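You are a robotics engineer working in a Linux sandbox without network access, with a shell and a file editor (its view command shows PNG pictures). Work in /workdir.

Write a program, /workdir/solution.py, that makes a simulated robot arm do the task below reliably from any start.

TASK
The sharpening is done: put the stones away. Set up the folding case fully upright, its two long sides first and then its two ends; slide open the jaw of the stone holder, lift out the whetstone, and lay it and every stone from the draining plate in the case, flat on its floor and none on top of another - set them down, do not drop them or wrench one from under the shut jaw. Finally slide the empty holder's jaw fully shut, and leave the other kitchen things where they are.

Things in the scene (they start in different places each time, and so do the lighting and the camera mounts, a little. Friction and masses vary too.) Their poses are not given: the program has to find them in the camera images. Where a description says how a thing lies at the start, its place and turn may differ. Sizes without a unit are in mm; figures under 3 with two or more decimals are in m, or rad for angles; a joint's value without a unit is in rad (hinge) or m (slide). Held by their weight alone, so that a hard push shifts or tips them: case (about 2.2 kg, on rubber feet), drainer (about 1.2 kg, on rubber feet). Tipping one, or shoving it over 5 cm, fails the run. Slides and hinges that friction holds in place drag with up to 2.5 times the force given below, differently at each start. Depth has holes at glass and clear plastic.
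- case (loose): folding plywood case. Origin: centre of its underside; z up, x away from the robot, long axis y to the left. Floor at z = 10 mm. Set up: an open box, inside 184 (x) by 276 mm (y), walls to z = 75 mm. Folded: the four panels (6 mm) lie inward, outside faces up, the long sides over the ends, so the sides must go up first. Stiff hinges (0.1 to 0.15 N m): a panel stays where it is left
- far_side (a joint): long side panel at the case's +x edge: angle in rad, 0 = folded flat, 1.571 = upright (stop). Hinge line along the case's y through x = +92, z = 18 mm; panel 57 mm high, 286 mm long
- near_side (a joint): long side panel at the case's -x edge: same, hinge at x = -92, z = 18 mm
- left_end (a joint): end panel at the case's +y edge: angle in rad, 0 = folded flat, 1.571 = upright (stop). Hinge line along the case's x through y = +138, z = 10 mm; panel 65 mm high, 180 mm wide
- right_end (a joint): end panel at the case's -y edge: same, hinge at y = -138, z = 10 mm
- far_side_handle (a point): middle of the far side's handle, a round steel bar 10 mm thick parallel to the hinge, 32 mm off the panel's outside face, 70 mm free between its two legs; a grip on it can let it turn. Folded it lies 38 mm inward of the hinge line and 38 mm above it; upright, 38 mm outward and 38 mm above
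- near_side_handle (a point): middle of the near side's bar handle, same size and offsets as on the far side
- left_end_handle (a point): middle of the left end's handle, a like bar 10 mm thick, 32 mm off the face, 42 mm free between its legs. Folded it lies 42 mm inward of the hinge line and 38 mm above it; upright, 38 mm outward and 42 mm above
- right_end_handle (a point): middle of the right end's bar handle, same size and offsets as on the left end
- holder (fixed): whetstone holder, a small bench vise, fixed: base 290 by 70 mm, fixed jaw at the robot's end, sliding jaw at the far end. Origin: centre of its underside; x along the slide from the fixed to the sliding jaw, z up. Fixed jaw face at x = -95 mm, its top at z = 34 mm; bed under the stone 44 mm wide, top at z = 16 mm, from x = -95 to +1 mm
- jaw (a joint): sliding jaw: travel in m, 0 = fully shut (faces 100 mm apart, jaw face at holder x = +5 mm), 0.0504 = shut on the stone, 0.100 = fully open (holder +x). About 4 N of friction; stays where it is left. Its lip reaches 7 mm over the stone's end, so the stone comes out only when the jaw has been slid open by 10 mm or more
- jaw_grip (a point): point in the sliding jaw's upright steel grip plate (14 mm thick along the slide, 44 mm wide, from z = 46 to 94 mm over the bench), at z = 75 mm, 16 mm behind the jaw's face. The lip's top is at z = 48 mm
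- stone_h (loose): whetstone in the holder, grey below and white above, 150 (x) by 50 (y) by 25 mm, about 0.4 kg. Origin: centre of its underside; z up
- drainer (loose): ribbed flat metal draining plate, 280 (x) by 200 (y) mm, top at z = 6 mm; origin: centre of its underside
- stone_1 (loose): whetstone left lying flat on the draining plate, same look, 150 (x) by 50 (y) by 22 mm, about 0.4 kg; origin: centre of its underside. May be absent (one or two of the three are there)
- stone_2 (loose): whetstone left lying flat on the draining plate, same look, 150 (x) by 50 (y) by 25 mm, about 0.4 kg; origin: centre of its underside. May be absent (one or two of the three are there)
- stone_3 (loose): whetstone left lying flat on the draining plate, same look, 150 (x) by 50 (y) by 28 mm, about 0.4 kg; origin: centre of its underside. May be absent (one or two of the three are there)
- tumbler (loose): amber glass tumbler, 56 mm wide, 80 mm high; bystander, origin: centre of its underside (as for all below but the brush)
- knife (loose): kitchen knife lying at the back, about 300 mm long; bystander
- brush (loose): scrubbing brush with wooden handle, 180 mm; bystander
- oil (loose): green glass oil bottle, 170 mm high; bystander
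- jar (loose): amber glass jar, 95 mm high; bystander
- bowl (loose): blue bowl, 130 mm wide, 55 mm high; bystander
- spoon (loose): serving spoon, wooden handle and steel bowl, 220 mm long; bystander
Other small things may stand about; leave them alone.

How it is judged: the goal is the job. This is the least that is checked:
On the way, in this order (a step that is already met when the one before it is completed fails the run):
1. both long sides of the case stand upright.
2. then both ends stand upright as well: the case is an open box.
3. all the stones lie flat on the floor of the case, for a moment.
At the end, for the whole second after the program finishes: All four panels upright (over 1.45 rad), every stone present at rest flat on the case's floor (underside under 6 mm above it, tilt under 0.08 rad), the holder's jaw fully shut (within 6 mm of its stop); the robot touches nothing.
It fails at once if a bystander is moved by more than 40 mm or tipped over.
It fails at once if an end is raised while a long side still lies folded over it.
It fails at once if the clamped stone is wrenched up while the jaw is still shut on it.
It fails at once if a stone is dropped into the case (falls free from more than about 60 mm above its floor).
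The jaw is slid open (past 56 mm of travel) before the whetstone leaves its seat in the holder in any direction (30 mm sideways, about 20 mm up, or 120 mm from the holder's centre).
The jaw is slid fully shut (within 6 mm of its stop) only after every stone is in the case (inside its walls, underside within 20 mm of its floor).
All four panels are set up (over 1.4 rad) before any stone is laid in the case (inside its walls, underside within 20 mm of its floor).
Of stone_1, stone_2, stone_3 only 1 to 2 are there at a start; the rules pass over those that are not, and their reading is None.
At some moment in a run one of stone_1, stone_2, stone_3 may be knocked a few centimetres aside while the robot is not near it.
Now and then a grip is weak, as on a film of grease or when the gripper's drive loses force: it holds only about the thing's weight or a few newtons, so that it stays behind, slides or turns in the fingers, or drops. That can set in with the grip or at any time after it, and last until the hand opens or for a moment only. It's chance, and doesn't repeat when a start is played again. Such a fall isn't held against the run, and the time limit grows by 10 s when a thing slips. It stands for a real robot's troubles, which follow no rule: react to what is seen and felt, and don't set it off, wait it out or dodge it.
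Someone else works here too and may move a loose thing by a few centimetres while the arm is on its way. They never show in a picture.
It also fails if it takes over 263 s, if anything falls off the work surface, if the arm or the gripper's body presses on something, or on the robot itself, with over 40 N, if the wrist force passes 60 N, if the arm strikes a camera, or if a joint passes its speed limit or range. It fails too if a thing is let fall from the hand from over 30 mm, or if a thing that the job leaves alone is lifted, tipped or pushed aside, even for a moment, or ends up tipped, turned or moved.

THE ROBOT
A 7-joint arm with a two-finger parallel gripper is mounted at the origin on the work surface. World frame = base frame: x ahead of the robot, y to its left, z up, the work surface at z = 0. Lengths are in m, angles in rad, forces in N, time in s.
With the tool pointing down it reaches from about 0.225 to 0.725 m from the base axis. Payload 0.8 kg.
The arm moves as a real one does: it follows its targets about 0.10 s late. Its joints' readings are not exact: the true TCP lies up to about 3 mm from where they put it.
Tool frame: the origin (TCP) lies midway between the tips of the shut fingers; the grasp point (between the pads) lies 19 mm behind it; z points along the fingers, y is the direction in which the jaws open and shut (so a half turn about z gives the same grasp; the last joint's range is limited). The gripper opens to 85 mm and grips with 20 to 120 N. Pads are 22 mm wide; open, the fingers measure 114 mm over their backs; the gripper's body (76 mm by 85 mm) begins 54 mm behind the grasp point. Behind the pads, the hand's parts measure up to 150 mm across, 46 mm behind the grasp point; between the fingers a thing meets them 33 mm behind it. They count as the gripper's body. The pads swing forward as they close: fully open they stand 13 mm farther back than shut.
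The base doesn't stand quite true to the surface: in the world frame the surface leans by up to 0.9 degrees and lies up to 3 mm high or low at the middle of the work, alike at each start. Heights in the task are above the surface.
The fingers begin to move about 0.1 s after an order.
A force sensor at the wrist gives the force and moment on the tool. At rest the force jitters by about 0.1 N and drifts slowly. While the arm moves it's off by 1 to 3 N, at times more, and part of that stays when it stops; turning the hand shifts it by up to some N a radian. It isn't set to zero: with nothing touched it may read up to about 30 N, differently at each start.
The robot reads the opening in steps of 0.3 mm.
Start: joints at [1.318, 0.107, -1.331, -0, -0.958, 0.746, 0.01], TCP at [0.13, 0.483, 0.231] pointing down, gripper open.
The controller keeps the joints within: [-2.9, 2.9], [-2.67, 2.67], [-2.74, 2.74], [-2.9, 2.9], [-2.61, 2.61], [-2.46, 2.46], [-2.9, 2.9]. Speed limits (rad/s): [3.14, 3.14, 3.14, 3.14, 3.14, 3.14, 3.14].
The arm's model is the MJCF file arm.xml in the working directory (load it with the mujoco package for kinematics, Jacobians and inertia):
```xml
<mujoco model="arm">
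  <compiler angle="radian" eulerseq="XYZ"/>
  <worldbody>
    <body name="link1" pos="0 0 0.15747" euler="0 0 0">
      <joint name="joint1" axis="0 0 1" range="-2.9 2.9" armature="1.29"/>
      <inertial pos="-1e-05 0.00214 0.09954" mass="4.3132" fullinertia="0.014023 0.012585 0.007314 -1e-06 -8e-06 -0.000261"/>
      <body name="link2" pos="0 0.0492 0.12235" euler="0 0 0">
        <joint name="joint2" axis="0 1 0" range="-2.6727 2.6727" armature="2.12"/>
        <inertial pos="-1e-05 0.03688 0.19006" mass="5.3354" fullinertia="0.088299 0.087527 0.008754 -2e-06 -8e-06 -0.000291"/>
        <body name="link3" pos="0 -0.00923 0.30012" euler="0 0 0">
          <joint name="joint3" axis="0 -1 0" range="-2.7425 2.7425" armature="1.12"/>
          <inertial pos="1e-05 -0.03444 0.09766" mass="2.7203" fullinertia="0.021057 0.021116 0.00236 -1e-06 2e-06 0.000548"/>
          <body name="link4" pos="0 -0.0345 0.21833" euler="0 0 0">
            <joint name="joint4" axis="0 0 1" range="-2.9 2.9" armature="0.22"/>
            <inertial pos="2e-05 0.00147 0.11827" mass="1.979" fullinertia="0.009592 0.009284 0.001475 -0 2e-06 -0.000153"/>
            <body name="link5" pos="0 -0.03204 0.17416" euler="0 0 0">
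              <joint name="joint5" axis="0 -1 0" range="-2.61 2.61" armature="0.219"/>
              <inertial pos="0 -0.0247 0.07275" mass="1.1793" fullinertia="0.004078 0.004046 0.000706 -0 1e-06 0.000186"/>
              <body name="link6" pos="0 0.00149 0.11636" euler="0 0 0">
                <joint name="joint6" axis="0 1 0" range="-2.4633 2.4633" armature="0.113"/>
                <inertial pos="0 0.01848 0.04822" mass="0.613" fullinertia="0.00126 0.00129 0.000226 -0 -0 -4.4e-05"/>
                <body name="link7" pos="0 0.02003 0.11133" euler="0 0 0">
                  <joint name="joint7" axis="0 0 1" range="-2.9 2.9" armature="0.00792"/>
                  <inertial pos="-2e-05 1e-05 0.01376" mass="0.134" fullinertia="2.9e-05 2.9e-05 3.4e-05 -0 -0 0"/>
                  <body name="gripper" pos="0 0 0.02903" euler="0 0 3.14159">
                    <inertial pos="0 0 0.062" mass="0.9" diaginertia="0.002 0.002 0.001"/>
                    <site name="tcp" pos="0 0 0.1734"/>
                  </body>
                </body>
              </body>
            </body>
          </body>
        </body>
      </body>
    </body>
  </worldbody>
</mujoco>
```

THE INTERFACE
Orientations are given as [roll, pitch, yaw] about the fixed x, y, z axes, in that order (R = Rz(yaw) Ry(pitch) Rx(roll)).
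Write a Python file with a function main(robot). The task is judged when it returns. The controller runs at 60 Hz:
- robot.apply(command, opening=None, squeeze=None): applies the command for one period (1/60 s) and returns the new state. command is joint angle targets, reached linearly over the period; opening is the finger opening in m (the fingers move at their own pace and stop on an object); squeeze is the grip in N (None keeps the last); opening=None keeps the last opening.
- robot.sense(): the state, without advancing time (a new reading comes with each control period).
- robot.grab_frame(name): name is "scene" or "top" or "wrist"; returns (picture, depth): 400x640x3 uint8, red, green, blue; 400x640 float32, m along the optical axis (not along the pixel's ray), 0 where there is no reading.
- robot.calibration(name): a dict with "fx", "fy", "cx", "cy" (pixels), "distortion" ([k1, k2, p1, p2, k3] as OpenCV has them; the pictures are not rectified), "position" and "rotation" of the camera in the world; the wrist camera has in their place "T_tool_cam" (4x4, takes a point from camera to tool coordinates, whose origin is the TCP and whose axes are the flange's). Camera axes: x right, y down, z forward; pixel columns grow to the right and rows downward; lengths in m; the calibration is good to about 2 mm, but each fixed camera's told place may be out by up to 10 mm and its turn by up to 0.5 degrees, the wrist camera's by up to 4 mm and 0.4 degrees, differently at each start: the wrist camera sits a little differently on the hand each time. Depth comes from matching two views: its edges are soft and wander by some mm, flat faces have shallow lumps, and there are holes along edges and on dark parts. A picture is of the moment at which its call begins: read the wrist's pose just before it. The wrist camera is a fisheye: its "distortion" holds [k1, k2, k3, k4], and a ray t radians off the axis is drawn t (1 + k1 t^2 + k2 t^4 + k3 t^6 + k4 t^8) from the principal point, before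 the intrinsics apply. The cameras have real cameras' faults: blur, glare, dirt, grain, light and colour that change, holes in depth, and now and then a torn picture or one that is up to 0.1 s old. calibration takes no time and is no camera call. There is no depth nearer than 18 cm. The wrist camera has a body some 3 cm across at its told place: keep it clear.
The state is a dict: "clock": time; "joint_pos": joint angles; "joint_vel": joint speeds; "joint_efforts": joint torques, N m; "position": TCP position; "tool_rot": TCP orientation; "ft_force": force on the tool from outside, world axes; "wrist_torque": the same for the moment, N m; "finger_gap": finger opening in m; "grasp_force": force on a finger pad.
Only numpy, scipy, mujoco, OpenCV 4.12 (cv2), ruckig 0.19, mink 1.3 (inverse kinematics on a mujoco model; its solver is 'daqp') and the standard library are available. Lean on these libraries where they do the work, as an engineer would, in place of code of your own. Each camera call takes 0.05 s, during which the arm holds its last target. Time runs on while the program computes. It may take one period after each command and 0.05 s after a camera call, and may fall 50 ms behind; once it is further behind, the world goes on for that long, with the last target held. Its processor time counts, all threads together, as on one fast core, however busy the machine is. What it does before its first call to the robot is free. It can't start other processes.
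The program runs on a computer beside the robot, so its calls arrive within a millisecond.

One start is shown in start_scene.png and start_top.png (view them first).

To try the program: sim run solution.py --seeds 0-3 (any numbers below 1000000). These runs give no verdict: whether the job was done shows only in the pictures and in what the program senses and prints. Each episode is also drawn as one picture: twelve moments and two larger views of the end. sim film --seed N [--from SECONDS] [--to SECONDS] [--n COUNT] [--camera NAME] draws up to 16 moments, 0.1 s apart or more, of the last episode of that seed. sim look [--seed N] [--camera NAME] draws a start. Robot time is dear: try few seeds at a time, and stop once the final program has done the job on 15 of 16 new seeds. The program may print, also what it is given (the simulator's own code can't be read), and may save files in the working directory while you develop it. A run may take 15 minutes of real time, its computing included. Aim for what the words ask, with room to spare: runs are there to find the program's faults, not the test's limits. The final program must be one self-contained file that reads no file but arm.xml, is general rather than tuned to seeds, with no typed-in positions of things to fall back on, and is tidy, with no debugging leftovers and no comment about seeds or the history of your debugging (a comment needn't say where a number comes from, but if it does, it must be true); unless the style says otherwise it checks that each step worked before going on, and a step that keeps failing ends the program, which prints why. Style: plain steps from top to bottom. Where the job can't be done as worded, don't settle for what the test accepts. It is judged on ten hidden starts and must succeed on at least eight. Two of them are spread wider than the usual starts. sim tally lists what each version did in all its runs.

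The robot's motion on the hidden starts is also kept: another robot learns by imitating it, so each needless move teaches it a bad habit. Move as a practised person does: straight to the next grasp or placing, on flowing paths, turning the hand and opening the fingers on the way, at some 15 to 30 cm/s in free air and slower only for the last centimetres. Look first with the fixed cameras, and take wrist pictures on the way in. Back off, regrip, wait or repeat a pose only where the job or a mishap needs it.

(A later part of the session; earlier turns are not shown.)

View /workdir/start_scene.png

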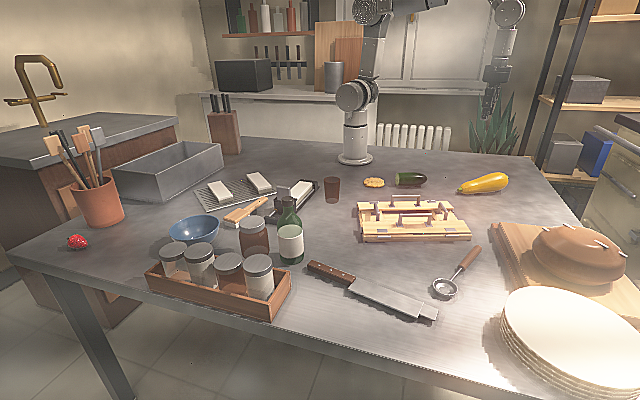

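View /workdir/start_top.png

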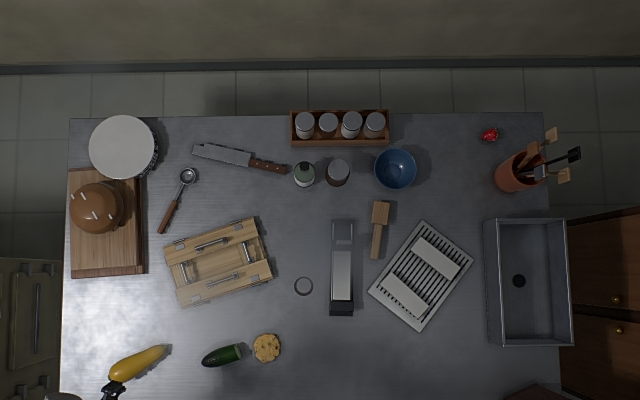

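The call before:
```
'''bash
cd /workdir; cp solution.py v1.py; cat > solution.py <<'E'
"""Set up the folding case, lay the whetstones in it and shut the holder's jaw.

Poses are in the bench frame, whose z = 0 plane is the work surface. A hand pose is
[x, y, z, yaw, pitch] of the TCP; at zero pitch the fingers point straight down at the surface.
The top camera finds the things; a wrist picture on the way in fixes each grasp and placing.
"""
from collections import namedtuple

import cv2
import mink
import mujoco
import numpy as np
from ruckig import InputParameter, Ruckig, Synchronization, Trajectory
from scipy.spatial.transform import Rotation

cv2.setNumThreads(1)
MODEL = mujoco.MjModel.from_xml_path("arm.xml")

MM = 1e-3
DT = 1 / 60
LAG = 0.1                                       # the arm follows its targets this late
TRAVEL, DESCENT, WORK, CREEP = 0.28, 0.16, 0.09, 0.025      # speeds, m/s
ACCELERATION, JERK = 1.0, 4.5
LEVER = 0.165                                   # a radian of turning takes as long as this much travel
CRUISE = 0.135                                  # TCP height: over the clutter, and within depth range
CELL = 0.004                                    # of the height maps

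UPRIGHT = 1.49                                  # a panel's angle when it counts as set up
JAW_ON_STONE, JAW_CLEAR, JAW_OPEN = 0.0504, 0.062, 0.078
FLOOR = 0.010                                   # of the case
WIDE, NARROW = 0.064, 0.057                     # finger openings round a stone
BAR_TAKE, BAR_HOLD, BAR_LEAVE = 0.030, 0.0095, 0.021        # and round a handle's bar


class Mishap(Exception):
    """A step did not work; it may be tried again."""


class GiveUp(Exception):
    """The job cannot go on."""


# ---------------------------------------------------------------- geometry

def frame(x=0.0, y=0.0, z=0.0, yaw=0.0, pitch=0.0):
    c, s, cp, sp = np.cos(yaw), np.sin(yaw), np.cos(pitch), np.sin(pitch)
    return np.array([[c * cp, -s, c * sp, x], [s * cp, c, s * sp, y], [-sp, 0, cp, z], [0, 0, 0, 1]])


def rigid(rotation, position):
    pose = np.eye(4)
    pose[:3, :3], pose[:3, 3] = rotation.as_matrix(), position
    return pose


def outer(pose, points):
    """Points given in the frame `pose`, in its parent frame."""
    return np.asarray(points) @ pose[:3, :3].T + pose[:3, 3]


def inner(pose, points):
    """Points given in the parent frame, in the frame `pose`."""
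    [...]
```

```text
seed 3: ran (60.48 s, 0.34 s of it while the program computed)
  peaks (forces smoothed over 0.04 s; joint_speed as a share of its limit): {'wrist_N': 16.46, 'joint_speed': 0.6}; upsets: ['case was moved 25 mm at 1.9 s', 'stone_2 knocked at 32.2 s']
  printed:
      2.8     see_case [581.1 183.3   1.8] [ 0.2  0.2 16.2] 0.99 [5. 4. 0. 0.]
      7.3     see_case [581.9 183.2   1.8] [ 0.2  0.1 15.8] 0.99 [90.  4.  1.  1.]
     11.7     see_case [581.7 183.2   1.4] [ 0.3  0.2 15.7] 0.99 [90. 91.  1.  0.]
     16.2     see_case [581.4 183.4   1.8] [ 0.4  0.2 15.6] 1.0 [90. 91. 90.  0.]
     16.2     roomiest -10 #3
     19.4     see_case [581.  184.4   1.7] [ 0.4  0.2 15.7] 0.99 [90. 91. 90. 63.]
     21.1     feel_for_stop True -0.2 gf 4.3
     23.0     see_holder [ 624.6 -138.3    0.1] [ 0.4  0.3 -9.6] 1.0 travel 50.1 mount [73.2 21.9] tumb [-131.  -95.] [-175.  169.]
     26.1     see_holder [ 624.6 -138.3    0.1] [ 0.4  0.3 -9.6] 1.0 travel 69.3 mount [73.2 21.9] tumb [-131.  -95.] [-175.  169.]
     26.1     see_stone [ 605.5 -136.    40.8] [ -0.3  -0.2 170.8] 1.0 off 1 in=False
     26.1     roomiest 22 #0
     27.0     roomiest 6 #0
     29.5     see_case [582.3 183.4   1.4] [ 0.3  0.3 15.6] 1.0 [90. 88. 90. 90.]
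     30.9     feel_for_stop True 18.7 gf 76.8
     31.8     see_stone [ 1.3 70.7 35. ] [-0.5  0.  -0.1] 1.0 off 1 in=True
     34.7     see_stone [ 476.6 -302.5   30.7] [   0.     0.1 -124.8] 1.0 off 74 in=False
     35.8     see_stone [ 476.7 -302.8   30.6] [  -0.1    0.1 -124.9] 1.0 off 0 in=False
     36.8     roomiest 3 #1
     37.2 37.2 s, put_stone_away: the grip slipped
     38.4     see_stone [ 474.  -300.8   30.7] [-0.1 -0.2 54.8] 1.0 off 2 in=False
     39.4     roomiest 3 #1
     42.3     see_case [582.9 183.8   1.5] [ 0.4  0.3 15.7] 0.98 [90. 87. 90. 90.]
     43.6     feel_for_stop True 18.8 gf 76.0
     44.6     see_stone [ 0.9 -0.2 35. ] [-0.7 -0.2  0.3] 1.0 off 1 in=True
     47.4     see_stone [ 579.5 -427.4   26.9] [  -0.1    0.2 -118.6] 1.0 off 4 in=False
     48.5     roomiest 3 #2
     51.5     see_case [582.1 183.7   1.7] [ 0.4  0.2 15.7] 0.97 [90. 89. 90. 90.]
     53.0     feel_for_stop True 21.7 gf 76.2
     53.9     see_stone [  1.3 -71.2  32.1] [-0.3 -0.1 -0.1] 1.0 off 1 in=True
     55.6     see_holder [ 624.6 -138.3    0.1] [ 0.4  0.3 -9.6] 1.0 travel 75.0 mount [73.2 21.9] tumb [-132.  -94.] [-175.  169.]
     58.0     feel_for_stop True 1.5 gf 55.0
     59.1     see_holder [ 624.6 -138.3    0.1] [ 0.4  0.3 -9.6] 0.99 travel 0.2 mount [73.2 21.9] tumb [-132.  -94.] [-175.  169.]
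     59.1 Done: 3 stones lie in the case and the jaw is shut.
seed 10: ran (56.48 s, 0.38 s of it while the program computed)
  peaks (forces smoothed over 0.04 s; joint_speed as a share of its limit): {'wrist_N': 20.36, 'joint_speed': 0.61}; upsets: ['stone_1 knocked at 15.7 s']
  printed:
      2.8     see_case [531.9 158.   -2.3] [-0.  -0.1 10.7] 0.92 [ 4.  3. 15.  0.]
      7.1     see_case [533.8 157.4  -2.9] [-0.2  0.1  9.5] 0.98 [90.  5.  0.  0.]
     11.6     see_case [535.8 160.2  -3.6] [-0.2  0.2  9.4] 1.0 [90. 91.  1.  0.]
     16.1     see_case [534.9 160.4  -3.1] [-0.2  0.2  9.4] 1.0 [89. 90. 90.  0.]
     20.1     see_holder [ 540.5 -144.5   -1.9] [-0.1  0.2 -1.1] 1.0 travel 50.6 mount [75.5 24.6] tumb [-166. -107.] [-155.  169.]
     23.1     see_holder [ 540.5 -144.5   -1.9] [-0.1  0.2 -1.1] 1.0 travel 65.8 mount [75.5 24.6] tumb [-166. -107.] [-155.  169.]
     23.1     see_stone [ 521.5 -145.9   38.9] [-0.3  0.1 -1.5] 1.0 off 2 in=False
     24.1     roomiest 6 #0
     26.5     see_case [535.4 160.3  -3.5] [-0.2  0.2  9.3] 1.0 [89. 91. 90. 90.]
     27.9     feel_for_stop True 18.5 gf 78.1
     28.9     see_stone [ 0.6 71.  34.9] [   0.3    0.1 -179.9] 1.0 off 1 in=True
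     31.6     see_stone [ 438.1 -344.6   33.1] [  0.9   0.1 129.5] 1.0 off 4 in=False
     32.6     roomiest 3 #1
     35.6     see_case [535.8 160.4  -3.3] [-0.2  0.3  9.2] 1.0 [89. 88. 90. 90.]
     36.8     feel_for_stop True 16.3 gf 78.7
     37.8     see_stone [ 0.2  0.  37.7] [  0.6   0.1 179.9] 1.0 off 0 in=True
     40.5     see_stone [ 620.4 -416.3   26.4] [14.   0.1 76.2] 1.0 off 6 in=False
     44.8     roomiest 3 #2
     47.7     see_case [535.8 160.5  -3.2] [-0.1  0.3  9.4] 1.0 [89. 89. 91. 90.]
     49.0     feel_for_stop True 16.2 gf 71.9
     49.9     see_stone [  3.9 -69.6  32.1] [-0.2 -0.1 -0.7] 1.0 off 4 in=True
     51.5     see_holder [ 540.5 -144.5   -1.9] [-0.1  0.2 -1.1] 1.0 travel 71.7 mount [75.5 24.6] tumb [-167. -107.] [-155.  169.]
     53.9     feel_for_stop True 1.5 gf 56.8
     55.0     see_holder [ 540.5 -144.5   -1.9] [-0.1  0.2 -1.1] 1.0 travel 0.3 mount [75.5 24.6] tumb [-167. -107.] [-155.  169.]
     55.0 Done: 3 stones lie in the case and the jaw is shut.
seed 11: ran (31.13 s, 0.33 s of it while the program computed)
  peaks (forces smoothed over 0.04 s; joint_speed as a share of its limit): {'wrist_N': 13.98, 'joint_speed': 0.61}; upsets: ['stone_1 knocked at 28.3 s']
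  printed:
      2.6     see_case [551.8 230.4   0.8] [-0.  -0.8  7.2] 0.97 [1. 1. 8. 0.]
      7.3     see_case [552.3 230.1  -0.6] [ 0.  -0.7  7.5] 1.0 [90.  2.  1.  1.]
     11.5     see_case [552.8 230.5   0.4] [-0.4 -0.   7.5] 0.99 [90. 84.  1.  1.]
     11.5 11.5 s, set_up_case: a long side is not upright
     13.4     see_case [552.8 230.4  -1.2] [ 0.1 -0.4  7.6] 1.0 [92. 89.  1.  1.]
     15.1     see_case [553.1 230.4   0.4] [-0.3  0.   7.5] 0.99 [91. 83.  1.  1.]
     15.1 15.1 s, set_up_case: a long side is not upright
     17.0     see_case [553.3 230.4  -1.1] [ 0.1 -0.5  7.6] 1.0 [92. 89.  1.  1.]
     18.8     see_case [553.3 230.3   0.4] [-0.3 -0.   7.5] 0.99 [91. 84.  1.  1.]
     18.8 18.7 s, set_up_case: a long side is not upright
     20.6     see_case [553.2 230.3  -1.1] [ 0.1 -0.5  7.5] 1.0 [92. 89.  1.  1.]
     22.4     see_case [553.2 230.4   0.4] [-0.3  0.   7.5] 1.0 [91. 84.  1.  1.]
     22.4 22.3 s, set_up_case: a long side is not upright
     24.3     see_case [553.4 230.5  -1.1] [ 0.  -0.4  7.6] 1.0 [93. 89.  1.  1.]
     26.0     see_case [553.4 230.5   0.4] [-0.4 -0.   7.5] 0.98 [91. 83.  1.  1.]
     26.0 25.9 s, set_up_case: a long side is not upright
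     27.9     see_case [553.5 230.5  -1.2] [ 0.1 -0.4  7.5] 1.0 [93. 89.  1.  1.]
     29.6     see_case [553.7 230.4   0.4] [-0.4 -0.   7.5] 1.0 [92. 83.  1.  1.]
     29.6 29.6 s, set_up_case: a long side is not upright
     29.8 Stopped: set_up_case failed 6 times, last because a long side is not upright.
seed 2: ran (33.3 s, 0.35 s of it while the program computed)
  peaks (forces smoothed over 0.04 s; joint_speed as a share of its limit): {'wrist_N': 23.14, 'joint_speed': 0.61}; upsets: ['case was moved 19 mm at 2.5 s']
  printed:
      2.5     see_case [483.7 237.6  -1.5] [-0.2 -0.1 13.5] 0.9 [ 3.  4. 15. 16.]
      2.5     roomiest 1 #3
      6.1     see_case [501.1 224.2  -1.9] [-0.1 -0.2 17.4] 0.97 [66.  5.  0. 16.]
      8.0     feel_for_stop True -0.6 gf 4.2
      9.4     see_case [500.5 229.6  -2.3] [-0.2 -0.1 14.2] 0.99 [90.  5.  0.  0.]
     13.7     see_case [501.7 230.   -1.9] [-0.5  0.3 14.2] 1.0 [90. 85.  0.  1.]
     13.7 13.6 s, set_up_case: a long side is not upright
     15.6     see_case [502.  230.1  -2.7] [-0.2  0.2 14.2] 0.99 [91. 89.  0.  0.]
     17.3     see_case [502.1 229.9  -1.8] [-0.6  0.4 14.3] 0.99 [91. 84.  0.  0.]
     17.3 17.2 s, set_up_case: a long side is not upright
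     19.2     see_case [501.9 229.8  -2.7] [-0.2  0.2 14.3] 1.0 [92. 89.  0.  0.]
     20.9     see_case [502.  229.9  -1.9] [-0.6  0.4 14.2] 0.99 [91. 84.  0.  0.]
     20.9 20.9 s, set_up_case: a long side is not upright
     22.8     see_case [502.1 229.9  -2.7] [-0.2  0.1 14.2] 1.0 [91. 89.  0.  0.]
     24.5     see_case [502.  229.9  -1.9] [-0.5  0.3 14.3] 0.99 [91. 84.  0.  0.]
     24.5 24.5 s, set_up_case: a long side is not upright
     26.4     see_case [502.3 230.1  -2.7] [-0.2  0.2 14.3] 1.0 [92. 89.  0.  0.]
     28.1     see_case [502.5 230.1  -1.8] [-0.6  0.4 14.2] 0.98 [91. 84.  0.  0.]
     28.1 28.1 s, set_up_case: a long side is not upright
     30.0     see_case [502.5 230.1  -2.8] [-0.2  0.1 14.3] 1.0 [92. 89.  0.  0.]
     31.8     see_case [502.2 230.   -1.8] [-0.5  0.4 14.3] 1.0 [91. 84.  0.  0.]
     31.8 31.7 s, set_up_case: a long side is not upright
     31.9 Stopped: set_up_case failed 6 times, last because a long side is not upright.
seed 2 drawn, picture: /workdir/pics/film_31_2.png
seed 3 drawn, picture: /workdir/pics/film_31_3.png
seed 10 drawn, picture: /workdir/pics/film_31_10.png
seed 11 drawn, picture: /workdir/pics/film_31_11.png
4 run
```

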